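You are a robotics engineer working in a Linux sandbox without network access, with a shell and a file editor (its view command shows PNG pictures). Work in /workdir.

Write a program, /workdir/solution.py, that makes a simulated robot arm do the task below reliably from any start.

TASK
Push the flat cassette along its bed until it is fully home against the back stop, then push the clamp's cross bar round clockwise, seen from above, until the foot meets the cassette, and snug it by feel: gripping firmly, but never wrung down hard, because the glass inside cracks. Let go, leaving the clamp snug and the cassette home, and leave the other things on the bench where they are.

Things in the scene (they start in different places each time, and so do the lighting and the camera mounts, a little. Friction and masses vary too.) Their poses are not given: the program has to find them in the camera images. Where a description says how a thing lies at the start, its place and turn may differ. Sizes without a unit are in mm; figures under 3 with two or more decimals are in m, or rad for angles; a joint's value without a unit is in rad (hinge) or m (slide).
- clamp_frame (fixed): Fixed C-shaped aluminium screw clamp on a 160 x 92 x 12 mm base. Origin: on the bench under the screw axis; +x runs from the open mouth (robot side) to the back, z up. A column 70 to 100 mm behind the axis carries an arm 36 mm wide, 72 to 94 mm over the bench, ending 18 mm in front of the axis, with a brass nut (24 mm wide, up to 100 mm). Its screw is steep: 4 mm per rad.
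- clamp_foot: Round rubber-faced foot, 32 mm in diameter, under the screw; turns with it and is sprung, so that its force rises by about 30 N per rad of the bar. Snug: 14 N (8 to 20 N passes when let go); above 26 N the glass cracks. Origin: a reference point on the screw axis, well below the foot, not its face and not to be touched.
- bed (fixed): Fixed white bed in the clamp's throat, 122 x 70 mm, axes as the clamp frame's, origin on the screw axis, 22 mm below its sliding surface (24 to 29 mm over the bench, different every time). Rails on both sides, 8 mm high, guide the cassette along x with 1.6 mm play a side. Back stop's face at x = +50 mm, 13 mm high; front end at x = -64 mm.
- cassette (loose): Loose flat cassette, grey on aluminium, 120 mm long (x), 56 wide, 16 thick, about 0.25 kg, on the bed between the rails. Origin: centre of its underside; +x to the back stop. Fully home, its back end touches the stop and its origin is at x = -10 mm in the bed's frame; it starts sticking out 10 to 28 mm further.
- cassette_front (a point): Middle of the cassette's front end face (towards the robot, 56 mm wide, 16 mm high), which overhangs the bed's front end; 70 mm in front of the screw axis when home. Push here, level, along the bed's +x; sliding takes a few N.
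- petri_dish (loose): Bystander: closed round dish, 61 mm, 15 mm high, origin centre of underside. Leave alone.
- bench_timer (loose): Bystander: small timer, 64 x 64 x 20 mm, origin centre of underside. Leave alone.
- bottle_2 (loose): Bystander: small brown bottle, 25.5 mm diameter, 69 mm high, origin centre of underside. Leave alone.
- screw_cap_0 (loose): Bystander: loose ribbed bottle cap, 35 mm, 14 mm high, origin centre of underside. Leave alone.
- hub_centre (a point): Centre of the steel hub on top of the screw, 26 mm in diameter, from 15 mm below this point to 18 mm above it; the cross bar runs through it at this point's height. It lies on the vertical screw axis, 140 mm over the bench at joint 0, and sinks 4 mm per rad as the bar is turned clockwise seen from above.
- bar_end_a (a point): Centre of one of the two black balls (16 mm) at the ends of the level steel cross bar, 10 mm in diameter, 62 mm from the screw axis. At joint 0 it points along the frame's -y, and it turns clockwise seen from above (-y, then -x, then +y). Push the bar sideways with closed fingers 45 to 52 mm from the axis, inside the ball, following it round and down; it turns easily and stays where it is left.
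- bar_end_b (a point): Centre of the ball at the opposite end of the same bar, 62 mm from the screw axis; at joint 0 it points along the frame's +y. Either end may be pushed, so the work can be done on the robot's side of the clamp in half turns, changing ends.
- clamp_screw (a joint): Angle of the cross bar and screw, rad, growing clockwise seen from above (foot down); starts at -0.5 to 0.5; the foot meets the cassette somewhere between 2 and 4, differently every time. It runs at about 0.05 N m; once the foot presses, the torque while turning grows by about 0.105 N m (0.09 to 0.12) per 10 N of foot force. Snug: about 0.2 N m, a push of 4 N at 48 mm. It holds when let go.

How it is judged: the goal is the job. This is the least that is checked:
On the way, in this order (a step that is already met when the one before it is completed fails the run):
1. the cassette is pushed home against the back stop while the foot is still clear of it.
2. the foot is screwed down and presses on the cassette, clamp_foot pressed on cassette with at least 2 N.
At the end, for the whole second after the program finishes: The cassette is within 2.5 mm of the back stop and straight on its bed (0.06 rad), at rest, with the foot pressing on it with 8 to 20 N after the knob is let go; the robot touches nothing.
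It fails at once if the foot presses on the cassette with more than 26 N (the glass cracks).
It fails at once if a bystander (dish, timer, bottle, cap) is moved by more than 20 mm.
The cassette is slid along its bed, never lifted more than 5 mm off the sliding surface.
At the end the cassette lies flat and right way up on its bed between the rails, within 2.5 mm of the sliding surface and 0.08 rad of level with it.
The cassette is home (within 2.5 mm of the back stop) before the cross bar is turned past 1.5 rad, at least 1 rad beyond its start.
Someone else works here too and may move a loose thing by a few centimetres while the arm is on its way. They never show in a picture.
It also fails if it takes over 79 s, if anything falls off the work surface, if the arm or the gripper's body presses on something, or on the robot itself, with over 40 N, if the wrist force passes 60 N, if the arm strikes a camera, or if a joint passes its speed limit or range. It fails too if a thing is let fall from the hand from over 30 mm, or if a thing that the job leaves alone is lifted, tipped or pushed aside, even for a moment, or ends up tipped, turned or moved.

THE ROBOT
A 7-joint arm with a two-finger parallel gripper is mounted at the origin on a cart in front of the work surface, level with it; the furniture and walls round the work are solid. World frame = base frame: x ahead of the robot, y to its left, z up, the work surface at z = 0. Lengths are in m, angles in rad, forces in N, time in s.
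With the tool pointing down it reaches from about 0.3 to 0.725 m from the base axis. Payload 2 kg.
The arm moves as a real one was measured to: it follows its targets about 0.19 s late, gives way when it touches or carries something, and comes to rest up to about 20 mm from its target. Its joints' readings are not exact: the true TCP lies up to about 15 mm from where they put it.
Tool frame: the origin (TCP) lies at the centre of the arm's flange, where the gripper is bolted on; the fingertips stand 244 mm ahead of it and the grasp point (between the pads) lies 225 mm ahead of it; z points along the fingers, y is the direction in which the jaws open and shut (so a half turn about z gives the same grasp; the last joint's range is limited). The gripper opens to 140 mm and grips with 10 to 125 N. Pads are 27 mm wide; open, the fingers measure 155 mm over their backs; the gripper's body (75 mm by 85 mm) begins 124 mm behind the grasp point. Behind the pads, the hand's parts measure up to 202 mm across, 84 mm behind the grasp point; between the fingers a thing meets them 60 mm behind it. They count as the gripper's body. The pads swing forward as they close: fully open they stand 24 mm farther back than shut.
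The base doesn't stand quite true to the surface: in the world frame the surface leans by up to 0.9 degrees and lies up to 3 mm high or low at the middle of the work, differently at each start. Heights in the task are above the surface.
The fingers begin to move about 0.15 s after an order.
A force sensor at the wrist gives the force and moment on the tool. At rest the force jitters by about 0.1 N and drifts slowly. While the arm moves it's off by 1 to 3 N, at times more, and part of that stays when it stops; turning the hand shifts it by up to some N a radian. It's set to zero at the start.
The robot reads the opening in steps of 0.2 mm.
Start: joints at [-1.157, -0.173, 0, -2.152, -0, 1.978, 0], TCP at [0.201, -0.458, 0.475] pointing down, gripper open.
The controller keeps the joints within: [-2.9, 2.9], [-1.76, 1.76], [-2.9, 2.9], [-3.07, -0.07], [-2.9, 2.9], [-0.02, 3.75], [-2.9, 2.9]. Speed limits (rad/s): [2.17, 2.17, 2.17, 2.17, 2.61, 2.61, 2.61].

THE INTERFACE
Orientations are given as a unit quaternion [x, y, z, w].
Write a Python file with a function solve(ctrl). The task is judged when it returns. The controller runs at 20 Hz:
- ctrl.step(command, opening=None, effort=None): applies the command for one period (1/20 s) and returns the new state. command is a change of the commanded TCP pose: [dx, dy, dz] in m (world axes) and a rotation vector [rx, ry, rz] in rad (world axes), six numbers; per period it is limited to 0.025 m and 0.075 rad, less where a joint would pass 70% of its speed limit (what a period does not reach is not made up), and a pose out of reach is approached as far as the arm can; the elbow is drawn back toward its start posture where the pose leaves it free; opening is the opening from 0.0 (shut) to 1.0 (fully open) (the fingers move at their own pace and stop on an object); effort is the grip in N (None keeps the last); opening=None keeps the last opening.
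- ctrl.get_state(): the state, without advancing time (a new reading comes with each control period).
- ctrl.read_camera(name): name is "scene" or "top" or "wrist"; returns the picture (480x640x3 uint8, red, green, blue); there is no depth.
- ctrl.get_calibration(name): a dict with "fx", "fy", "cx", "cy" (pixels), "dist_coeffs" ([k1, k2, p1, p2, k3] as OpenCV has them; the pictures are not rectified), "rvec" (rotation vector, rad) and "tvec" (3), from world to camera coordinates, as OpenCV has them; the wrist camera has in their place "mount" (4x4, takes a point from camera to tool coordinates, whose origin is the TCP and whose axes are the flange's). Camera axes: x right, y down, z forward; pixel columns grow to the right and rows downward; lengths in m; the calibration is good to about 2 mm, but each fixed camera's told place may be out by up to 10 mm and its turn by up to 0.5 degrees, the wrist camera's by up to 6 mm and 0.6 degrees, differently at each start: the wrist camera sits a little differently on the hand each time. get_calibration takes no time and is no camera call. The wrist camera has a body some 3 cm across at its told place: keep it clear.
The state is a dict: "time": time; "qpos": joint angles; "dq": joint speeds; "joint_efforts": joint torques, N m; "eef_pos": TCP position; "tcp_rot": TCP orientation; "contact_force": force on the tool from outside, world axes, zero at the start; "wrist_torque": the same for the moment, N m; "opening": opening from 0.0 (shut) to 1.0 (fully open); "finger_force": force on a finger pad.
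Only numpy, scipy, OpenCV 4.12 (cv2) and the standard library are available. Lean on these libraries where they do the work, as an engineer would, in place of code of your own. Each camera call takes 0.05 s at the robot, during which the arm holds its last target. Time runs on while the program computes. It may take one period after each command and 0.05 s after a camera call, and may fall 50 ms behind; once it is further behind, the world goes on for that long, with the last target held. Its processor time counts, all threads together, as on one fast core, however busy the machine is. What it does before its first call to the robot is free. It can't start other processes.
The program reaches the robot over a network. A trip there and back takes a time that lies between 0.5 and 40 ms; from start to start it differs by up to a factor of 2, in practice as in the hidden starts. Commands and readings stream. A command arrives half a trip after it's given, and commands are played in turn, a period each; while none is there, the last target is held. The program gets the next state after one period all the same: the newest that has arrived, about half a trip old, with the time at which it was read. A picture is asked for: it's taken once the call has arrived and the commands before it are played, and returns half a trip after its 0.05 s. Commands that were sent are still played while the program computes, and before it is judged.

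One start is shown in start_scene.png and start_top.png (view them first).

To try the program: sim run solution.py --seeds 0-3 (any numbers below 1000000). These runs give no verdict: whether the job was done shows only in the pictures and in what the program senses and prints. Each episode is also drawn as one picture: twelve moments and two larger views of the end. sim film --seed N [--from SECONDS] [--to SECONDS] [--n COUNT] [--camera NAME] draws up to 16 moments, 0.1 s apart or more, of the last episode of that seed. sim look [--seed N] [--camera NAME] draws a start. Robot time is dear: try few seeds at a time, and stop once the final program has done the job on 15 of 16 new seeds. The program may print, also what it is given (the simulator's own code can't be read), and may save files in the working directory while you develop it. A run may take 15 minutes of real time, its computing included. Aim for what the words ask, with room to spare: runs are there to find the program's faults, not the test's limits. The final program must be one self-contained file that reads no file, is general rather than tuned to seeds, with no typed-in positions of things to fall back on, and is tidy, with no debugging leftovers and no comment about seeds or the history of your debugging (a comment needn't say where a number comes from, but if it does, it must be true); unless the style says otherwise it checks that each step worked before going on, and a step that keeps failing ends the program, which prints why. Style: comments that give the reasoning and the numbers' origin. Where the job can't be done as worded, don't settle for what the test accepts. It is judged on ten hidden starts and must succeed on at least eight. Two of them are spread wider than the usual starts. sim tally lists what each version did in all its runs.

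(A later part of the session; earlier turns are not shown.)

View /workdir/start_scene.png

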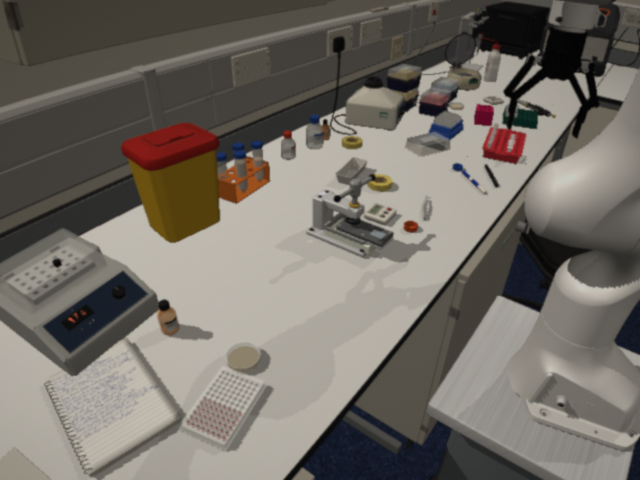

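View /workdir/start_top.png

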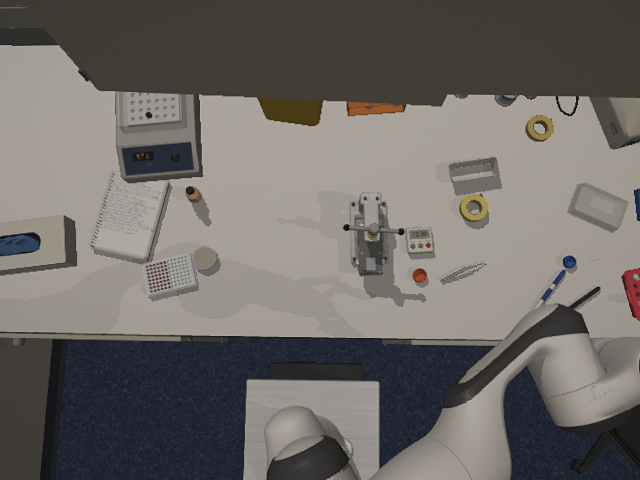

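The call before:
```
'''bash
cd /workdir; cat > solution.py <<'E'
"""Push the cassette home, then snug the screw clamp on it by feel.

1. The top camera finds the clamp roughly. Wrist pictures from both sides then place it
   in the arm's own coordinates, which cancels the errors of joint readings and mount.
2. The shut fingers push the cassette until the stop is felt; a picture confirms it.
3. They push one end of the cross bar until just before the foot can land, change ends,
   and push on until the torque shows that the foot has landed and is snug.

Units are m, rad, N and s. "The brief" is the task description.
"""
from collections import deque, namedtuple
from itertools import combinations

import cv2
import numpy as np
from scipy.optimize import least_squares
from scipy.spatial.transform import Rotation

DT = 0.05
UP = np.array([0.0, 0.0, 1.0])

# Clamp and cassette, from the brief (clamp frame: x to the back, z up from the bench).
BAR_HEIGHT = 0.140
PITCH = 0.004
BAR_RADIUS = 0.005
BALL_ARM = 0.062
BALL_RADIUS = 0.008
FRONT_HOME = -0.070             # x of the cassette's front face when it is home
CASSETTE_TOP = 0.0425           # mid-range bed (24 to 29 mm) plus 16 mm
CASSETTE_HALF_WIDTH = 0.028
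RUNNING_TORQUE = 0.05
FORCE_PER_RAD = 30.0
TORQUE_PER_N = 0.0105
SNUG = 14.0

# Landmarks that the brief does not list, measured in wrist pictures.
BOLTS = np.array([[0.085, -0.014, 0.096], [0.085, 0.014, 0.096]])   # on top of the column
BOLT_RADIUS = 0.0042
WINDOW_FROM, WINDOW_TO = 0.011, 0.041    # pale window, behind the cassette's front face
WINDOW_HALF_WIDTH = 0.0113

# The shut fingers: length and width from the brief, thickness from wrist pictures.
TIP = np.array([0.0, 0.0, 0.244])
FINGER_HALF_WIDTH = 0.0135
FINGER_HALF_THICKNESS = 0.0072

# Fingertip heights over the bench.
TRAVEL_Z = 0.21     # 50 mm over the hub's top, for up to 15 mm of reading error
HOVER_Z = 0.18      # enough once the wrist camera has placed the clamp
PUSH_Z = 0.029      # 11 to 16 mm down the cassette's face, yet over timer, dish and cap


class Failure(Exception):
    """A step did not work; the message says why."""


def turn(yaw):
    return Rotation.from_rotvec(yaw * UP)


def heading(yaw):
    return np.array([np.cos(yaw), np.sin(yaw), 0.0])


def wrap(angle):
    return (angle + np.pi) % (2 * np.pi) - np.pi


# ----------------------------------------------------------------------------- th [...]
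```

```text
[(1.89, array([ 0.534, -0.034,  0.   ]), (-0.23), (-0.15)), (1.36, array([ 0.355, -0.571,  0.   ]), (-0.31), (-0.45)), (1.24, array([ 0.362, -0.641,  0.   ]), (0.59), (0.12)), (1.15, array([ 0.353, -0.642,  0.   ]), (1.02), (0.7)), (1.08, array([0.617, 0.375, 0.   ]), (0.61), (0.52)), (1.05, array([ 0.468, -0.056,  0.   ]), (-0.38), (-0.94)), (1.02, array([0.657, 0.289, 0.   ]), (2.06), (0.7)), (1.0, array([ 0.499, -0.014,  0.   ]), (-1.32), (-0.58)), (1.0, array([ 0.308, -0.558,  0.   ]), (-0.85), (-0.15)), (0.99, array([ 0.326, -0.572,  0.   ]), (-0.27), (0.79)), (0.98, array([ 0.483, -0.004,  0.   ]), (-1.04), (0.0)), (0.97, array([ 0.315, -0.563,  0.   ]), (-0.83), (0.0)), (0.97, array([ 0.27 , -0.542,  0.   ]), (-0.9), (-0.91)), (0.97, array([0.619, 0.352, 0.   ]), (0.7), (0.61)), (0.97, array([0.646, 0.348, 0.   ]), (-0.65), (-0.3)), (0.96, array([ 0.479, -0.066,  0.   ]), (0.19), (-0.85)), (0.95, array([0.622, 0.329, 0.   ]), (-0.48), (-0.58)), (0.95, array([0.635, 0.276, 0.   ]), (1.8), (0.24)), (0.93, array([0.63 , 0.352, 0.   ]), (0.79), (0.52)), (0.93, array([0.628, 0.377, 0.   ]), (0.52), (0.61)), (0.92, array([0.646, 0.33 , 0.   ]), (0.78), (0.3)), (0.92, array([0.601, 0.331, 0.   ]), (-0.52), (-0.27)), (0.9, array([0.595, 0.333, 0.   ]), (-0.57), (-0.21)), (0.88, array([0.684, 0.298, 0.   ]), (2.28), (1.0)), (0.86, array([ 0.331, -0.647,  0.   ]), (-0.91), (-0.85)), (0.86, array([0.669, 0.308, 0.   ]), (1.27), (0.27)), (0.86, array([ 0.491, -0.032,  0.   ]), (0.98), (-0.12)), (0.85, array([ 0.485, -0.171,  0.   ]), (0.74), (1.0)), (0.85, array([0.657, 0.32 , 0.   ]), (0.98), (0.27)), (0.84, array([0.461, 0.6  , 0.   ]), (1.03), (-0.09)), (0.83, array([0.657, 0.344, 0.   ]), (1.47), (0.73)), (0.83, array([0.684, 0.363, 0.   ]), (0.07), (-0.15)), (0.81, array([0.71 , 0.332, 0.   ]), (0.05), (-0.55)), (0.81, array([0.632, 0.354, 0.   ]), (-0.75), (-0.15)), (0.81, array([ 0.522, -0.067,  0.   ]), (2.17), (0.76)), (0.8, array([0.408, 0.612, 0.   ]),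 (0.96), (0.82)), (0.8, array([0.646, 0.372, 0.   ]), (-0.79), (-0.39)), (0.79, array([ 0.316, -0.65 ,  0.   ]), (-0.77), (-0.97)), (0.79, array([ 0.299, -0.656,  0.   ]), (1.4), (0.91)), (0.79, array([ 0.364, -0.578,  0.   ]), (-0.46), (0.88)), (0.77, array([ 0.302, -0.533,  0.   ]), (-0.42), (-0.97)), (0.77, array([ 0.282, -0.531,  0.   ]), (-0.33), (-0.67)), (0.75, array([0.685, 0.285, 0.   ]), (2.14), (0.67)), (0.74, array([ 0.388, -0.237,  0.   ]), (0.35), (-1.0)), (0.73, array([ 0.488, -0.048,  0.   ]), (0.47), (-0.91)), (0.73, array([0.696, 0.331, 0.   ]), (-0.28), (-0.67)), (0.7, array([0.651, 0.328, 0.   ]), (-0.72), (-0.33)), (0.67, array([ 0.286, -0.536,  0.   ]), (0.06), (-0.24)), (0.63, array([ 0.4  , -0.642,  0.   ]), (-1.27), (-0.82)), (0.63, array([0.647, 0.308, 0.   ]), (1.64), (0.67)), (0.6, array([ 0.262, -0.421,  0.   ]), (-0.82), (-0.94)), (0.56, array([ 0.326, -0.51 ,  0.   ]), (1.75), (0.67)), (0.56, array([ 0.365, -0.589,  0.   ]), (-2.51), (-1.0)), (0.56, array([ 0.338, -0.646,  0.   ]), (1.57), (1.0)), (0.45, array([0.686, 0.275, 0.   ]), (-0.7), (0.79)), (0.44, array([ 0.409, -0.641,  0.   ]), (0.68), (1.0)), (0.38, array([0.251, 0.082, 0.   ]), (-0.33), (-0.33)), (0.37, array([0.251, 0.087, 0.   ]), (-0.39), (-0.39)), (0.37, array([0.652, 0.275, 0.   ]), (-0.85), (0.7)), (0.37, array([0.637, 0.288, 0.   ]), (-0.4), (1.0)), (0.37, array([0.251, 0.074, 0.   ]), (-0.3), (-0.3))]
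5.3310770988464355
  marks [0.78 0.78 0.98 0.98] [ 2. 14.] [-1.2  2.9  2.1 -0.6  1.4  0.6  1.8  0.5]
  t=0.0 pose [ 535.2  -45.5   10.8   -0.4    1.  -237.8] mount [ 0.  -0.  -0.   0.1  0.4  0.1] misfit 0.16 angle -0.147 cas 0.91 gap 17.9 side -0.8
True 0.07127666473388672
  marks [0.76 0.78 0.97 0.98] [ 2. 12.] [ 2.1  2.3  1.5  0.1 -0.3 -0.4 -0.4 -1.1]
  t=0.0 pose [ 535.1  -40.8   11.8   -0.1   -8.2 -236.9] mount [-4.4  3.1 -0.   1.2  8.   1.7] misfit 0.55 angle -0.145 cas 0.98 gap 17.6 side 0.5
True 0.08463096618652344
  marks [0.78 0.76 0.97 0.98] [-2. -4.] [1.6 2.6 1.7 2.4 1.6 3.4 1.4 3. ]
  t=0.0 pose [ 535.5  -41.    10.4   -1.1  -12.1 -232.6] mount [-4.8  3.1  0.6 -1.1  8.7 -2.3] misfit 0.79 angle -0.146 cas 0.99 gap 18.8 side -0.5
True 0.0898444652557373
  marks [0.83 0.77 0.98 0.98] [-2. -2.] [2.2 1.7 3.  1.6 2.6 2.4 2.3 2.2]
  t=0.0 pose [ 535.5  -41.    10.3   -0.6  -13.2 -235.5] mount [-4.4  3.2  0.7  0.4  8.6  0.6] misfit 0.71 angle -0.147 cas 0.97 gap 19.1 side -0.4
True 0.11270952224731445
[(1.88, array([0.547, 0.101, 0.   ]), (0.26), (0.24)), (1.31, array([ 0.349, -0.557,  0.   ]), (-0.3), (-0.45)), (1.27, array([ 0.356, -0.626,  0.   ]), (0.6), (0.12)), (1.18, array([ 0.347, -0.628,  0.   ]), (0.84), (0.52)), (1.07, array([0.655, 0.304, 0.   ]), (2.25), (0.91)), (1.07, array([0.593, 0.381, 0.   ]), (0.54), (0.58)), (1.05, array([0.604, 0.382, 0.   ]), (0.64), (0.85)), (0.98, array([0.582, 0.362, 0.   ]), (-0.86), (-0.61)), (0.98, array([0.627, 0.294, 0.   ]), (1.95), (0.52)), (0.98, array([ 0.337, -0.559,  0.   ]), (-0.26), (1.0)), (0.96, array([ 0.316, -0.634,  0.   ]), (-1.12), (-0.94)), (0.96, array([ 0.309, -0.516,  0.   ]), (-0.25), (-0.58)), (0.96, array([0.614, 0.363, 0.   ]), (0.63), (0.36)), (0.96, array([ 0.295, -0.543,  0.   ]), (-1.12), (-0.33)), (0.95, array([0.603, 0.364, 0.   ]), (0.71), (0.61)), (0.95, array([ 0.324, -0.631,  0.   ]), (-0.88), (-0.82)), (0.95, array([0.606, 0.343, 0.   ]), (-0.52), (-0.64)), (0.94, array([ 0.302, -0.548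,  0.   ]), (-1.13), (-0.21)), (0.94, array([0.662, 0.318, 0.   ]), (1.41), (0.3)), (0.93, array([ 0.277, -0.642,  0.   ]), (-0.08), (-0.55)), (0.91, array([0.666, 0.373, 0.   ]), (0.11), (-0.15)), (0.9, array([0.49, 0.13, 0.  ]), (-0.12), (0.91)), (0.9, array([0.613, 0.349, 0.   ]), (-0.59), (0.18)), (0.89, array([0.444, 0.613, 0.   ]), (1.59), (0.55)), (0.88, array([0.632, 0.334, 0.   ]), (0.88), (0.33)), (0.86, array([ 0.272, -0.53 ,  0.   ]), (-0.94), (-0.58)), (0.86, array([ 0.319, -0.533,  0.   ]), (-0.17), (-0.55)), (0.84, array([ 0.285, -0.639,  0.   ]), (1.15), (0.55)), (0.84, array([0.641, 0.358, 0.   ]), (1.07), (0.33)), (0.83, array([0.532, 0.107, 0.   ]), (0.42), (-0.97)), (0.83, array([0.528, 0.134, 0.   ]), (-2.1), (-0.79)), (0.82, array([0.62 , 0.377, 0.   ]), (-1.41), (-0.94)), (0.8, array([0.644, 0.336, 0.   ]), (1.56), (0.85)), (0.8, array([ 0.286, -0.519,  0.   ]), (-0.84), (-0.76)), (0.8, array([0.497, 0.112, 0.   ]), (-0.72), (0.61)), (0.8, array([0.445, 0.606, 0.   ]), (1.05), (-0.09)), (0.78, array([0.392, 0.616, 0.   ]), (0.77), (0.64)), (0.77, array([0.545, 0.133, 0.   ]), (-0.07), (-1.0)), (0.77, array([ 0.42 , -0.236,  0.   ]), (-0.09), (-0.94)), (0.76, array([ 0.413, -0.23 ,  0.   ]), (0.12), (-0.88)), (0.74, array([0.689, 0.343, 0.   ]), (0.06), (-0.45)), (0.73, array([ 0.533, -0.287,  0.   ]), (2.45), (1.0)), (0.72, array([ 0.29 , -0.497,  0.   ]), (-0.23), (-0.67)), (0.72, array([0.491, 0.068, 0.   ]), (1.25), (0.15)), (0.72, array([ 0.578, -0.313,  0.   ]), (-0.93), (0.48)), (0.68, array([ 0.293, -0.637,  0.   ]), (1.2), (1.0)), (0.67, array([ 0.418, -0.228,  0.   ]), (0.14), (-0.79)), (0.67, array([ 0.392, -0.627,  0.   ]), (-1.24), (-0.82)), (0.67, array([ 0.505, -0.312,  0.   ]), (1.54), (0.85)), (0.64, array([0.636, 0.339, 0.   ]), (-0.35), (0.03)), (0.62, array([0.772, 0.066, 0.   ]), (1.03), (0.79)), (0.62, array([ 0.58 , -0.325,  0.   ]), (2.44), (0.91)), (0.59, array([ 0.342, -0.501,  0.   ]), (0.64), (-0.27)), (0.59, array([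 0.301, -0.633,  0.   ]), (1.28), (0.94)), (0.55, array([ 0.582, -0.332,  0.   ]), (2.36), (0.94)), (0.54, array([0.568, 0.094, 0.   ]), (0.54), (0.88)), (0.47, array([ 0.401, -0.624,  0.   ]), (0.04), (0.33)), (0.46, array([0.625, 0.307, 0.   ]), (-0.64), (0.85)), (0.45, array([ 0.344, -0.507,  0.   ]), (0.72), (-0.24))]
6.418688058853149
  marks [0.69 0.66 0.89 0.9 ] [14. 30.] [-2.  -0.6  2.1  1.8 -2.5 -2.2 -1.8 -1.7]
  t=0.0 pose [558.1  77.7   5.7  -0.4   3.3 248.8] mount [ 0.  -0.  -0.   0.3  1.2  0.3] misfit 0.08 angle 0.247 cas 0.97 gap 20.2 side -1.7
True 0.07298493385314941
  marks [0.65 0.69 0.9  0.91] [-10.   8.] [1.3 3.3 1.8 2.8 2.4 1.7 2.6 1.7]
  t=0.0 pose [561.4  81.8   7.2  -0.2   2.1 250. ] mount [-3.5 -2.1 -0.   2.1  5.8  1.3] misfit 0.39 angle 0.250 cas 0.83 gap 20.5 side -0.9
True 0.08527112007141113
  marks [0.73 0.73 0.95 0.94] [-4. -4.] [2.7 3.1 3.  2.8 3.1 3.3 3.2 3.1]
  t=0.0 pose [561.8  81.8   5.9  -0.5  -0.2 258.6] mount [-4.1 -2.3  0.9 -1.   7.6 -6.2] misfit 0.72 angle 0.250 cas 0.81 gap 20.6 side -1.0
True 0.0903007984161377
  marks [0.8  0.74 0.96 0.95] [-0. -2.] [0.4 2.2 1.7 1.7 0.9 2.3 1.  2.2]
  t=0.0 pose [561.5  81.7   5.4  -0.1   0.1 252.5] mount [-3.8 -2.1  1.6  0.3  6.6 -0.1] misfit 0.96 angle 0.246 cas 0.87 gap 20.5 side -0.8
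True 0.11227822303771973
[(1.88, array([ 0.496, -0.045,  0.   ]), (-0.24), (-0.15)), (1.22, array([ 0.316, -0.646,  0.   ]), (0.57), (0.12)), (1.16, array([ 0.31 , -0.576,  0.   ]), (-0.33), (-0.45)), (1.16, array([ 0.307, -0.647,  0.   ]), (1.0), (0.7)), (1.05, array([0.57 , 0.348, 0.   ]), (0.48), (0.61)), (1.01, array([0.621, 0.27 , 0.   ]), (2.06), (0.73)), (0.97, array([0.585, 0.332, 0.   ]), (0.65), (0.58)), (0.97, array([ 0.431, -0.066,  0.   ]), (-0.43), (-0.97)), (0.95, array([0.434, 0.588, 0.   ]), (1.57), (0.58)), (0.95, array([0.615, 0.256, 0.   ]), (1.9), (0.33)), (0.95, array([0.378, 0.633, 0.   ]), (0.51), (0.39)), (0.95, array([0.587, 0.311, 0.   ]), (-0.5), (-0.58)), (0.94, array([0.596, 0.332, 0.   ]), (0.62), (0.36)), (0.93, array([0.38 , 0.618, 0.   ]), (0.57), (0.45)), (0.93, array([0.599, 0.258, 0.   ]), (1.8), (0.27)), (0.9, array([0.611, 0.311, 0.   ]), (0.97), (0.52)), (0.9, array([0.566, 0.313, 0.   ]), (-0.55), (-0.27)), (0.89, array([ 0.446, -0.015,  0.   ]), (-1.1), (-0.06)), (0.88, array([0.594, 0.357, 0.   ]), (0.57), (0.67)), (0.87, array([ 0.445, -0.18 ,  0.   ]), (0.73), (1.0)), (0.86, array([0.648, 0.342, 0.   ]), (0.05), (-0.15)), (0.86, array([ 0.483, -0.077,  0.   ]), (2.15), (0.76)), (0.85, array([ 0.454, -0.042,  0.   ]), (0.96), (-0.12)), (0.85, array([ 0.285, -0.652,  0.   ]), (-0.9), (-0.82)), (0.85, array([0.435, 0.581, 0.   ]), (1.06), (-0.03)), (0.82, array([0.383, 0.595, 0.   ]), (0.91), (0.79)), (0.81, array([ 0.269, -0.655,  0.   ]), (-0.79), (-0.97)), (0.81, array([0.621, 0.301, 0.   ]), (1.02), (0.33)), (0.78, array([0.632, 0.301, 0.   ]), (1.6), (0.79)), (0.77, array([0.611, 0.351, 0.   ]), (-0.78), (-0.36)), (0.76, array([0.621, 0.324, 0.   ]), (1.35), (0.64)), (0.75, array([ 0.444, -0.059,  0.   ]), (0.65), (-0.12)), (0.72, array([ 0.45 , -0.059,  0.   ]), (0.65), (-0.73)), (0.7, array([0.615, 0.308, 0.   ]), (-0.4), (0.0)), (0.66, array([ 0.319, -0.583,  0.   ]), (-1.34), (0.0)), (0.64, array([ 0.353, -0.647,  0.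   ]), (-1.34), (-0.88)), (0.63, array([ 0.348, -0.244,  0.   ]), (0.33), (-1.0)), (0.6, array([0.618, 0.373, 0.   ]), (-1.42), (-0.88)), (0.56, array([ 0.32 , -0.594,  0.   ]), (-2.51), (-1.0)), (0.55, array([ 0.738, -0.156,  0.   ]), (0.84), (0.76)), (0.54, array([ 0.743, -0.155,  0.   ]), (0.91), (0.91)), (0.54, array([ 0.292, -0.651,  0.   ]), (1.5), (0.94)), (0.48, array([0.657, 0.256, 0.   ]), (-1.28), (0.24)), (0.43, array([ 0.362, -0.646,  0.   ]), (0.03), (0.36)), (0.37, array([0.601, 0.27 , 0.   ]), (-1.73), (-0.3))]
[(1.87, array([0.547, 0.101, 0.   ]), (0.26), (0.24)), (1.32, array([ 0.349, -0.557,  0.   ]), (-0.3), (-0.45)), (1.26, array([ 0.356, -0.626,  0.   ]), (0.6), (0.12)), (1.18, array([ 0.347, -0.628,  0.   ]), (0.84), (0.52)), (1.08, array([0.655, 0.304, 0.   ]), (2.25), (0.91)), (1.06, array([0.593, 0.381, 0.   ]), (0.54), (0.58)), (1.06, array([0.604, 0.382, 0.   ]), (0.64), (0.85)), (0.98, array([0.582, 0.362, 0.   ]), (-0.86), (-0.61)), (0.98, array([0.627, 0.294, 0.   ]), (1.95), (0.52)), (0.98, array([ 0.337, -0.559,  0.   ]), (-0.26), (1.0)), (0.97, array([ 0.316, -0.634,  0.   ]), (-1.12), (-0.94)), (0.97, array([ 0.309, -0.516,  0.   ]), (-0.25), (-0.58)), (0.96, array([0.614, 0.363, 0.   ]), (0.63), (0.36)), (0.96, array([ 0.295, -0.543,  0.   ]), (-0.79), (0.0)), (0.95, array([0.603, 0.364, 0.   ]), (0.71), (0.61)), (0.95, array([ 0.323, -0.631,  0.   ]), (-0.87), (-0.79)), (0.95, array([0.606, 0.343, 0.   ]), (-0.52), (-0.64)), (0.94, array([ 0.302, -0.548,  0.   ]), (-1.13), (-0.21)), (0.94, array([ 0.277, -0.642,  0.   ]), (-0.14), (-0.61)), (0.93, array([0.662, 0.318, 0.   ]), (1.41), (0.3)), (0.92, array([0.666, 0.373, 0.   ]), (0.11), (-0.15)), (0.9, array([0.613, 0.349, 0.   ]), (-0.56), (0.21)), (0.89, array([ 0.284, -0.638,  0.   ]), (0.08), (-0.52)), (0.89, array([0.444, 0.613, 0.   ]), (1.59), (0.55)), (0.88, array([0.632, 0.334, 0.   ]), (0.88), (0.33)), (0.87, array([ 0.272, -0.53 ,  0.   ]), (-0.97), (-0.61)), (0.86, array([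 0.319, -0.533,  0.   ]), (-0.2), (-0.58)), (0.84, array([0.641, 0.358, 0.   ]), (1.07), (0.33)), (0.82, array([0.528, 0.134, 0.   ]), (-2.1), (-0.79)), (0.82, array([0.62 , 0.377, 0.   ]), (-1.41), (-0.94)), (0.81, array([ 0.286, -0.519,  0.   ]), (-0.84), (-0.76)), (0.8, array([0.445, 0.606, 0.   ]), (1.08), (-0.06)), (0.79, array([0.644, 0.336, 0.   ]), (1.23), (0.52)), (0.78, array([0.392, 0.616, 0.   ]), (0.74), (0.61)), (0.77, array([ 0.42 , -0.236,  0.   ]), (-0.09), (-0.94)), (0.76, array([ 0.413, -0.23 ,  0.   ]), (0.12), (-0.88)), (0.74, array([0.689, 0.343, 0.   ]), (0.06), (-0.45)), (0.73, array([ 0.533, -0.287,  0.   ]), (2.45), (1.0)), (0.73, array([ 0.291, -0.498,  0.   ]), (-0.55), (-1.0)), (0.68, array([ 0.293, -0.637,  0.   ]), (1.2), (1.0)), (0.67, array([ 0.418, -0.228,  0.   ]), (0.14), (-0.79)), (0.67, array([ 0.392, -0.627,  0.   ]), (-1.24), (-0.82)), (0.67, array([ 0.505, -0.312,  0.   ]), (1.54), (0.85)), (0.64, array([0.636, 0.339, 0.   ]), (-0.35), (0.03)), (0.62, array([ 0.584, -0.323,  0.   ]), (2.46), (0.97)), (0.61, array([0.772, 0.066, 0.   ]), (1.03), (0.79)), (0.6, array([ 0.3  , -0.633,  0.   ]), (1.26), (0.94)), (0.59, array([ 0.342, -0.501,  0.   ]), (0.94), (0.03)), (0.55, array([ 0.319, -0.623,  0.   ]), (0.72), (0.73)), (0.54, array([0.568, 0.094, 0.   ]), (0.54), (0.88)), (0.48, array([ 0.585, -0.33 ,  0.   ]), (2.38), (1.0)), (0.47, array([ 0.401, -0.624,  0.   ]), (0.61), (0.91)), (0.46, array([0.625, 0.307, 0.   ]), (-1.7), (-0.21)), (0.45, array([ 0.344, -0.507,  0.   ]), (1.96), (1.0)), (0.43, array([ 0.586, -0.337,  0.   ]), (2.24), (0.97))]
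[(1.83, array([ 0.517, -0.012,  0.   ]), (-0.29), (0.0)), (1.26, array([0.369, 0.652, 0.   ]), (0.94), (0.79)), (1.25, array([0.373, 0.625, 0.   ]), (0.58), (0.42)), (1.18, array([ 0.486, -0.072,  0.   ]), (-0.07), (0.21)), (1.16, array([ 0.356, -0.63 ,  0.   ]), (0.6), (0.12)), (1.14, array([0.429, 0.586, 0.   ]), (1.6), (0.55)), (1.13, array([ 0.346, -0.632,  0.   ]), (1.06), (0.73)), (1.12, array([0.585, 0.356, 0.   ]), (0.75), (0.64)), (1.11, array([0.613, 0.355, 0.   ]), (-1.32), (-1.0)), (1.07, array([0.53 , 0.276, 0.   ]), (0.7), (0.88)), (1.06, array([0.587, 0.338, 0.   ]), (-0.61), (-0.73)), (1.06, array([0.526, 0.276, 0.   ]), (0.71), (0.82)), (1.03, array([0.485, 0.004, 0.   ]), (-1.41), (-0.55)), (1.03, array([0.371, 0.638, 0.   ]), (0.31), (0.15)), (1.03, array([ 0.334, -0.562,  0.   ]), (-1.04), (0.24)), (1.03, array([0.589, 0.322, 0.   ]), (-0.43), (-0.55)), (1.02, array([0.597, 0.343, 0.   ]), (-0.65), (-0.94)), (1.0, array([ 0.349, -0.564,  0.   ]), (-0.12), (-0.27)), (1.0, array([0.52 , 0.277, 0.   ]), (0.13), (0.15)), (1.0, array([0.558, 0.319, 0.   ]), (-0.44), (-0.06)), (0.98, array([0.559, 0.311, 0.   ]), (-0.33), (0.12)), (0.97, array([0.608, 0.324, 0.   ]), (0.79), (0.36)), (0.94, array([0.648, 0.356, 0.   ]), (0.1), (-0.15)), (0.94, array([0.621, 0.317, 0.   ]), (1.51), (0.85)), (0.94, array([0.625, 0.302, 0.   ]), (1.18), (0.09)), (0.93, array([ 0.316, -0.639,  0.   ]), (-1.09), (-0.91)), (0.93, array([0.543, 0.272, 0.   ]), (0.16), (0.55)), (0.93, array([ 0.501, -0.052,  0.   ]), (2.11), (0.76)), (0.92, array([0.43 , 0.579, 0.   ]), (1.6), (0.45)), (0.92, array([ 0.496, -0.041,  0.   ]), (2.18), (0.67)), (0.91, array([0.634, 0.309, 0.   ]), (1.25), (0.33)), (0.91, array([0.674, 0.282, 0.   ]), (2.49), (1.0)), (0.9, array([0.378, 0.594, 0.   ]), (0.94), (0.79)), (0.89, array([0.543, 0.312, 0.   ]), (0.8), (-0.18)), (0.89, array([0.618, 0.383, 0.   ]), (-1.37), (-0.88)), (0.89, array([0.549, 0.295, 0.   ]), (-0.05), (0.58)), (0.88, array([0.596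, 0.264, 0.   ]), (-2.36), (-0.88)), (0.88, array([0.623, 0.338, 0.   ]), (1.58), (0.82)), (0.87, array([0.675, 0.326, 0.   ]), (0.67), (0.06)), (0.87, array([0.603, 0.317, 0.   ]), (0.8), (-0.42)), (0.86, array([0.55 , 0.304, 0.   ]), (0.86), (0.0)), (0.86, array([0.651, 0.293, 0.   ]), (2.15), (0.88)), (0.86, array([0.426, 0.58 , 0.   ]), (1.55), (0.61)), (0.85, array([0.652, 0.284, 0.   ]), (2.32), (0.91)), (0.85, array([0.653, 0.276, 0.   ]), (2.15), (0.61)), (0.83, array([0.558, 0.316, 0.   ]), (0.97), (-0.12)), (0.83, array([0.58 , 0.359, 0.   ]), (-1.05), (0.21)), (0.82, array([0.555, 0.262, 0.   ]), (0.34), (0.97)), (0.81, array([0.498, 0.306, 0.   ]), (0.58), (-0.06)), (0.81, array([0.55 , 0.385, 0.   ]), (-0.73), (0.12)), (0.8, array([0.427, 0.573, 0.   ]), (1.09), (0.06)), (0.79, array([0.587, 0.377, 0.   ]), (0.14), (1.0)), (0.78, array([0.588, 0.302, 0.   ]), (-0.09), (-1.0)), (0.78, array([0.623, 0.352, 0.   ]), (-0.88), (-0.73)), (0.78, array([0.473, 0.023, 0.   ]), (-1.31), (-0.09)), (0.77, array([0.566, 0.25 , 0.   ]), (0.09), (1.0)), (0.77, array([0.583, 0.377, 0.   ]), (-0.85), (0.06)), (0.76, array([0.531, 0.331, 0.   ]), (0.56), (-0.7)), (0.76, array([ 0.273, -0.514,  0.   ]), (-0.42), (-0.48)), (0.75, array([0.403, 0.668, 0.   ]), (1.59), (0.82)), (0.74, array([ 0.291, -0.64 ,  0.   ]), (0.98), (0.76)), (0.73, array([0.525, 0.385, 0.   ]), (-0.36), (0.64)), (0.72, array([0.526, 0.374, 0.   ]), (-0.34), (0.82)), (0.71, array([0.511, 0.279, 0.   ]), (0.76), (0.64)), (0.71, array([0.618, 0.321, 0.   ]), (-0.33), (0.03)), (0.71, array([0.524, 0.35 , 0.   ]), (0.81), (-0.7)), (0.71, array([0.584, 0.302, 0.   ]), (1.63), (0.67)), (0.71, array([0.478, 0.3  , 0.   ]), (0.43), (-0.12)), (0.71, array([0.525, 0.341, 0.   ]), (0.88), (-0.48)), (0.7, array([0.523, 0.359, 0.   ]), (-1.58), (-0.09)), (0.7, array([0.53 , 0.339, 0.   ]), (0.87), (-0.52)), (0.7, array([0.487, 0.299, 0.   ]), (0.7), (0.27)), (0.69, array([ 0.556, -0.286,  0.   ]), (-0.13), (-0.79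)), (0.68, array([0.522, 0.367, 0.   ]), (-0.63), (0.73)), (0.68, array([0.521, 0.376, 0.   ]), (-0.55), (0.67)), (0.67, array([ 0.39, -0.63,  0.  ]), (-1.26), (-0.85)), (0.64, array([ 0.494, -0.184,  0.   ]), (1.35), (0.91)), (0.62, array([0.468, 0.351, 0.   ]), (0.37), (-1.0)), (0.62, array([0.462, 0.352, 0.   ]), (0.37), (-1.0)), (0.59, array([ 0.574, -0.272,  0.   ]), (2.02), (1.0)), (0.59, array([0.753, 0.057, 0.   ]), (1.0), (0.73)), (0.59, array([ 0.512, -0.088,  0.   ]), (0.18), (0.97)), (0.59, array([0.474, 0.35 , 0.   ]), (2.25), (0.88)), (0.53, array([0.478, 0.35 , 0.   ]), (2.32), (0.94)), (0.52, array([ 0.738, -0.011,  0.   ]), (-0.55), (-0.76)), (0.5, array([0.506, 0.344, 0.   ]), (1.62), (0.24)), (0.5, array([0.573, 0.256, 0.   ]), (-2.09), (-0.7)), (0.45, array([ 0.286, -0.51 ,  0.   ]), (-0.6), (-0.88)), (0.42, array([ 0.399, -0.628,  0.   ]), (-0.46), (-0.18)), (0.39, array([0.577, 0.24 , 0.   ]), (-0.98), (0.15)), (0.37, array([ 0.321, -0.49 ,  0.   ]), (1.83), (0.91))]
< truncated lines 32-37 >
..., array([ 0.316, -0.482,  0.   ]), (1.65), (0.58)), (0.54, array([0.623, 0.292, 0.   ]), (-1.62), (-0.21)), (0.54, array([0.595, 0.277, 0.   ]), (-1.89), (-0.64)), (0.51, array([ 0.315, -0.498,  0.   ]), (-0.33), (-0.91)), (0.49, array([ 0.511, -0.305,  0.   ]), (1.55), (0.85)), (0.48, array([0.671, 0.3  , 0.   ]), (-0.46), (0.94)), (0.46, array([0.64 , 0.305, 0.   ]), (-2.21), (-0.64)), (0.45, array([0.402, 0.616, 0.   ]), (1.13), (0.82)), (0.44, array([ 0.43 , -0.623,  0.   ]), (-0.18), (0.03)), (0.43, array([0.406, 0.622, 0.   ]), (1.28), (0.88)), (0.4, array([0.569, 0.268, 0.   ]), (-0.95), (0.24)), (0.39, array([0.571, 0.264, 0.   ]), (-0.9), (0.21)), (0.37, array([ 0.427, -0.233,  0.   ]), (2.01), (0.58))]
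[(1.73, array([ 0.47 , -0.138,  0.   ]), (0.11), (0.03)), (1.31, array([ 0.279, -0.628,  0.   ]), (0.53), (0.15)), (1.24, array([ 0.27 , -0.629,  0.   ]), (0.92), (0.7)), (1.16, array([0.641, 0.24 , 0.   ]), (1.9), (0.48)), (1.16, array([0.607, 0.329, 0.   ]), (0.44), (0.58)), (1.1, array([0.597, 0.306, 0.   ]), (-0.73), (-0.42)), (1.09, array([0.487, 0.572, 0.   ]), (1.49), (0.55)), (1.08, array([ 0.412, -0.213,  0.   ]), (-1.33), (0.0)), (1.08, array([0.635, 0.323, 0.   ]), (-1.55), (-0.97)), (1.07, array([0.625, 0.294, 0.   ]), (-0.52), (0.27)), (1.07, array([0.616, 0.298, 0.   ]), (-0.65), (-0.67)), (1.06, array([0.618, 0.33 , 0.   ]), (0.61), (0.91)), (1.03, array([ 0.291, -0.656,  0.   ]), (0.86), (0.52)), (1.01, array([0.651, 0.308, 0.   ]), (1.01), (0.42)), (0.99, array([0.673, 0.259, 0.   ]), (1.32), (0.24)), (0.96, array([0.678, 0.316, 0.   ]), (0.01), (-0.12)), (0.95, array([0.699, 0.284, 0.   ]), (0.56), (0.06)), (0.93, array([0.652, 0.345, 0.   ]), (-1.48), (-0.91)), (0.93, array([ 0.44 , -0.145,  0.   ]), (0.66), (0.09)), (0.9, array([0.437, 0.587, 0.   ]), (0.63), (0.58)), (0.89, array([0.699, 0.241, 0.   ]), (2.35), (0.97)), (0.86, array([ 0.51 , -0.397,  0.   ]), (-0.01), (-1.0)), (0.83, array([0.66 , 0.276, 0.   ]), (-0.24), (-1.0)), (0.82, array([0.482, 0.566, 0.   ]), (0.95), (0.12)), (0.81, array([ 0.466, -0.088,  0.   ]), (-0.55), (0.94)), (0.79, array([0.643, 0.286, 0.   ]), (-0.36), (0.09)), (0.79, array([0.672, 0.294, 0.   ]), (-0.01), (-0.12)), (0.79, array([ 0.454, -0.333,  0.   ]), (1.69), (0.94)), (0.76, array([0.653, 0.316, 0.   ]), (-0.87), (-0.61)), (0.74, array([ 0.316, -0.631,  0.   ]), (-1.43), (-0.88)), (0.73, array([0.672, 0.241, 0.   ]), (2.03), (0.67)), (0.71, array([0.752, 0.007, 0.   ]), (0.99), (0.73)), (0.71, array([0.684, 0.294, 0.   ]), (0.54), (0.24)), (0.63, array([ 0.524, -0.342,  0.   ]), (-0.71), (0.76)), (0.61, array([ 0.52 , -0.358,  0.   ]), (-0.6), (0.91)), (0.6, array([ 0.74 , -0.179,  0.   ]), (0.83), (0.91)), (0.56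, array([ 0.732, -0.18 ,  0.   ]), (1.0), (0.94)), (0.51, array([ 0.524, -0.351,  0.   ]), (2.38), (0.85)), (0.47, array([ 0.325, -0.629,  0.   ]), (-0.79), (-0.36)), (0.43, array([ 0.525, -0.366,  0.   ]), (2.23), (0.94)), (0.37, array([ 0.5 , -0.14,  0.  ]), (-1.11), (-0.7)), (0.37, array([ 0.465, -0.077,  0.   ]), (1.97), (0.48))]
[(1.72, array([ 0.486, -0.122,  0.   ]), (-0.21), (0.3)), (1.17, array([ 0.336, -0.596,  0.   ]), (0.97), (0.61)), (1.15, array([ 0.348, -0.601,  0.   ]), (0.62), (0.15)), (1.01, array([ 0.321, -0.534,  0.   ]), (-0.99), (0.33)), (0.98, array([ 0.366, -0.629,  0.   ]), (0.99), (0.55)), (0.96, array([ 0.313, -0.528,  0.   ]), (-0.94), (0.24)), (0.94, array([ 0.503, -0.132,  0.   ]), (-1.53), (-0.7)), (0.9, array([0.618, 0.294, 0.   ]), (1.98), (0.42)), (0.89, array([ 0.31, -0.61,  0.  ]), (-1.09), (-0.91)), (0.87, array([ 0.349, -0.532,  0.   ]), (-1.33), (0.12)), (0.85, array([ 0.35 , -0.542,  0.   ]), (2.28), (0.76)), (0.81, array([0.426, 0.614, 0.   ]), (1.59), (0.58)), (0.8, array([ 0.289, -0.495,  0.   ]), (-0.09), (-0.64)), (0.8, array([0.427, 0.607, 0.   ]), (1.62), (0.52)), (0.79, array([ 0.333, -0.647,  0.   ]), (-1.0), (-0.67)), (0.78, array([ 0.475, -0.196,  0.   ]), (0.73), (0.39)), (0.78, array([0.371, 0.642, 0.   ]), (0.6), (0.45)), (0.77, array([0.674, 0.303, 0.   ]), (2.47), (0.97)), (0.73, array([0.618, 0.342, 0.   ]), (1.12), (0.48)), (0.67, array([ 0.278, -0.611,  0.   ]), (1.09), (0.76)), (0.65, array([ 0.385, -0.601,  0.   ]), (-1.28), (-0.85)), (0.62, array([0.742, 0.092, 0.   ]), (-0.93), (-0.52)), (0.54, array([ 0.749, -0.111,  0.   ]), (0.94), (0.82)), (0.44, array([0.652, 0.291, 0.   ]), (-0.74), (0.76)), (0.38, array([ 0.48 , -0.086,  0.   ]), (0.26), (-0.94)), (0.37, array([ 0.487, -0.077,  0.   ]), (1.28), (-0.09)), (0.37, array([ 0.312, -0.473,  0.   ]), (0.3), (-0.76))]
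[(1.77, array([ 0.47 , -0.088,  0.   ]), (-0.36), (-0.15)), (1.11, array([0.429, 0.596, 0.   ]), (1.58), (0.58)), (1.1, array([0.567, 0.362, 0.   ]), (0.57), (0.97)), (1.09, array([ 0.293, -0.569,  0.   ]), (-0.56), (-0.67)), (1.06, array([ 0.291, -0.645,  0.   ]), (0.9), (0.27)), (1.05, array([0.374, 0.64 , 0.   ]), (0.41), (0.3)), (1.02, array([0.556, 0.36 , 0.   ]), (0.38), (0.64)), (1.01, array([0.578, 0.322, 0.   ]), (-0.56), (-0.64)), (1.0, array([0.586, 0.321, 0.   ]), (-0.53), (-0.73)), (1.0, array([ 0.446, -0.348,  0.   ]), (2.07), (0.91)), (1.0, array([0.612, 0.335, 0.   ]), (1.15), (0.48)), (0.94, array([ 0.451, -0.111,  0.   ]), (2.08), (1.0)), (0.93, array([0.637, 0.347, 0.   ]), (0.07), (-0.15)), (0.91, array([0.43 , 0.587, 0.   ]), (1.1), (-0.03)), (0.9, array([0.586, 0.363, 0.   ]), (0.61), (0.73)), (0.89, array([0.628, 0.3  , 0.   ]), (1.28), (0.33)), (0.89, array([0.377, 0.604, 0.   ]), (0.68), (0.58)), (0.86, array([0.615, 0.31 , 0.   ]), (1.56), (0.88)), (0.85, array([0.609, 0.31 , 0.   ]), (1.48), (0.88)), (0.84, array([0.598, 0.281, 0.   ]), (2.13), (0.91)), (0.83, array([0.656, 0.317, 0.   ]), (0.03), (-0.39)), (0.83, array([0.665, 0.317, 0.   ]), (0.77), (0.21)), (0.8, array([0.64 , 0.271, 0.   ]), (2.13), (0.7)), (0.78, array([0.639, 0.284, 0.   ]), (2.12), (0.88)), (0.78, array([0.612, 0.345, 0.   ]), (-0.89), (-0.73)), (0.75, array([0.604, 0.294, 0.   ]), (1.42), (0.42)), (0.73, array([0.734, 0.04 , 0.   ]), (1.08), (0.76)), (0.68, array([0.615, 0.314, 0.   ]), (-0.68), (-0.39)), (0.68, array([0.607, 0.315, 0.   ]), (-0.63), (-0.21)), (0.68, array([0.61 , 0.385, 0.   ]), (-1.6), (-1.0)), (0.67, array([ 0.399, -0.179,  0.   ]), (-1.14), (-0.06)), (0.66, array([ 0.34 , -0.236,  0.   ]), (-0.19), (-0.76)), (0.63, array([ 0.366, -0.267,  0.   ]), (-0.35), (-0.76)), (0.61, array([ 0.726, -0.151,  0.   ]), (0.75), (0.64)), (0.58, array([ 0.35 , -0.234,  0.   ]), (-0.29), (-1.0)), (0.56, array([ 0.451, -0.335,  0.   ]), (0.09), (-0.85)), (0.55, array([0.648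, 0.261, 0.   ]), (-2.54), (-1.0)), (0.54, array([0.641, 0.261, 0.   ]), (-1.87), (-0.33)), (0.51, array([ 0.386, -0.252,  0.   ]), (1.65), (0.85)), (0.5, array([ 0.375, -0.262,  0.   ]), (-0.43), (-1.0)), (0.5, array([ 0.349, -0.633,  0.   ]), (0.11), (0.48)), (0.47, array([ 0.314, -0.585,  0.   ]), (-0.73), (0.64)), (0.4, array([ 0.495, -0.084,  0.   ]), (0.43), (0.21))]
[(1.87, array([ 0.455, -0.124,  0.   ]), (-0.03), (0.06)), (1.16, array([ 0.308, -0.626,  0.   ]), (0.59), (0.15)), (1.15, array([0.436, 0.602, 0.   ]), (1.54), (0.52)), (1.13, array([0.615, 0.28 , 0.   ]), (1.99), (0.55)), (1.09, array([ 0.359, -0.161,  0.   ]), (0.36), (0.36)), (1.07, array([0.38 , 0.644, 0.   ]), (0.53), (0.42)), (1.07, array([ 0.299, -0.627,  0.   ]), (0.96), (0.67)), (1.07, array([ 0.418, -0.13 ,  0.   ]), (0.73), (0.21)), (1.03, array([ 0.39, -0.17,  0.  ]), (0.5), (1.0)), (1.02, array([ 0.4  , -0.188,  0.   ]), (0.74), (0.45)), (1.02, array([ 0.305, -0.559,  0.   ]), (-0.56), (-0.67)), (1.02, array([0.593, 0.334, 0.   ]), (-0.52), (0.21)), (0.98, array([0.554, 0.337, 0.   ]), (-0.62), (-0.18)), (0.98, array([0.62 , 0.344, 0.   ]), (1.15), (0.48)), (0.97, array([0.593, 0.33 , 0.   ]), (-0.5), (-0.7)), (0.95, array([0.585, 0.331, 0.   ]), (-0.53), (-0.61)), (0.95, array([ 0.405, -0.141,  0.   ]), (0.6), (-0.18)), (0.95, array([ 0.268, -0.633,  0.   ]), (-1.15), (-0.94)), (0.94, array([ 0.443, -0.115,  0.   ]), (-0.29), (1.0)), (0.92, array([0.437, 0.593, 0.   ]), (1.08), (-0.06)), (0.91, array([0.631, 0.308, 0.   ]), (1.28), (0.36)), (0.9, array([0.532, 0.284, 0.   ]), (0.0), (1.0)), (0.89, array([ 0.443, -0.179,  0.   ]), (0.17), (0.15)), (0.89, array([0.645, 0.357, 0.   ]), (0.1), (-0.12)), (0.88, array([0.518, 0.294, 0.   ]), (-0.12), (0.61)), (0.88, array([0.59 , 0.275, 0.   ]), (1.75), (0.27)), (0.88, array([0.384, 0.608, 0.   ]), (0.44), (0.33)), (0.88, array([0.672, 0.327, 0.   ]), (0.65), (0.03)), (0.87, array([0.67 , 0.282, 0.   ]), (2.4), (0.94)), (0.87, array([ 0.451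, -0.193,  0.   ]), (0.36), (0.94)), (0.85, array([ 0.445, -0.28 ,  0.   ]), (1.26), (0.79)), (0.84, array([ 0.448, -0.141,  0.   ]), (2.16), (0.73)), (0.83, array([ 0.275, -0.632,  0.   ]), (-0.88), (-0.79)), (0.83, array([ 0.446, -0.155,  0.   ]), (0.01), (0.06)), (0.82, array([0.432, 0.595, 0.   ]), (1.53), (0.64)), (0.81, array([ 0.414, -0.186,  0.   ]), (0.7), (0.18)), (0.8, array([ 0.436, -0.108,  0.   ]), (0.27), (-0.7)), (0.8, array([ 0.433, -0.176,  0.   ]), (1.09), (0.91)), (0.79, array([0.618, 0.319, 0.   ]), (1.5), (0.88)), (0.79, array([ 0.261, -0.633,  0.   ]), (-0.8), (-0.94)), (0.77, array([ 0.315, -0.562,  0.   ]), (-1.37), (0.03)), (0.76, array([0.433, 0.586, 0.   ]), (1.06), (0.06)), (0.76, array([0.647, 0.297, 0.   ]), (2.14), (0.91)), (0.75, array([0.606, 0.304, 0.   ]), (1.58), (0.64)), (0.72, array([0.648, 0.283, 0.   ]), (2.13), (0.7)), (0.72, array([0.612, 0.324, 0.   ]), (-0.35), (0.03)), (0.67, array([ 0.429, -0.181,  0.   ]), (0.59), (0.79)), (0.67, array([ 0.253, -0.634,  0.   ]), (-0.9), (-0.91)), (0.66, array([0.62 , 0.323, 0.   ]), (-0.37), (-0.12)), (0.66, array([0.738, 0.051, 0.   ]), (0.95), (0.73)), (0.66, array([0.616, 0.393, 0.   ]), (-1.57), (-1.0)), (0.65, array([0.62 , 0.354, 0.   ]), (-0.77), (-0.61)), (0.61, array([ 0.465, -0.188,  0.   ]), (-1.89), (-1.0)), (0.61, array([ 0.734, -0.14 ,  0.   ]), (0.87), (0.79)), (0.6, array([ 0.419, -0.179,  0.   ]), (0.27), (0.3)), (0.59, array([ 0.457, -0.275,  0.   ]), (-0.63), (-0.88)), (0.58, array([ 0.284, -0.628,  0.   ]), (1.52), (1.0)), (0.54, array([0.649, 0.272, 0.   ]), (-2.46), (-0.94)), (0.49, array([ 0.357, -0.624,  0.   ]), (-0.65), (-0.27)), (0.47, array([ 0.316, -0.57 ,  0.   ]), (-0.62), (0.91)), (0.41, array([ 0.45 , -0.076,  0.   ]), (1.06), (-0.48)), (0.4, array([0.668, 0.271, 0.   ]), (-0.89), (0.61)), (0.39, array([ 0.445, -0.086,  0.   ]), (1.19), (-0.18)), (0.38, array([ 0.482, -0.132,  0.   ]), (-0.9), (-0.36)), (0.37, array([0.542, 0.258, 0.   ]), (-1.95), (-0.52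)), (0.37, array([0.533, 0.27 , 0.   ]), (-0.29), (0.91))]
```

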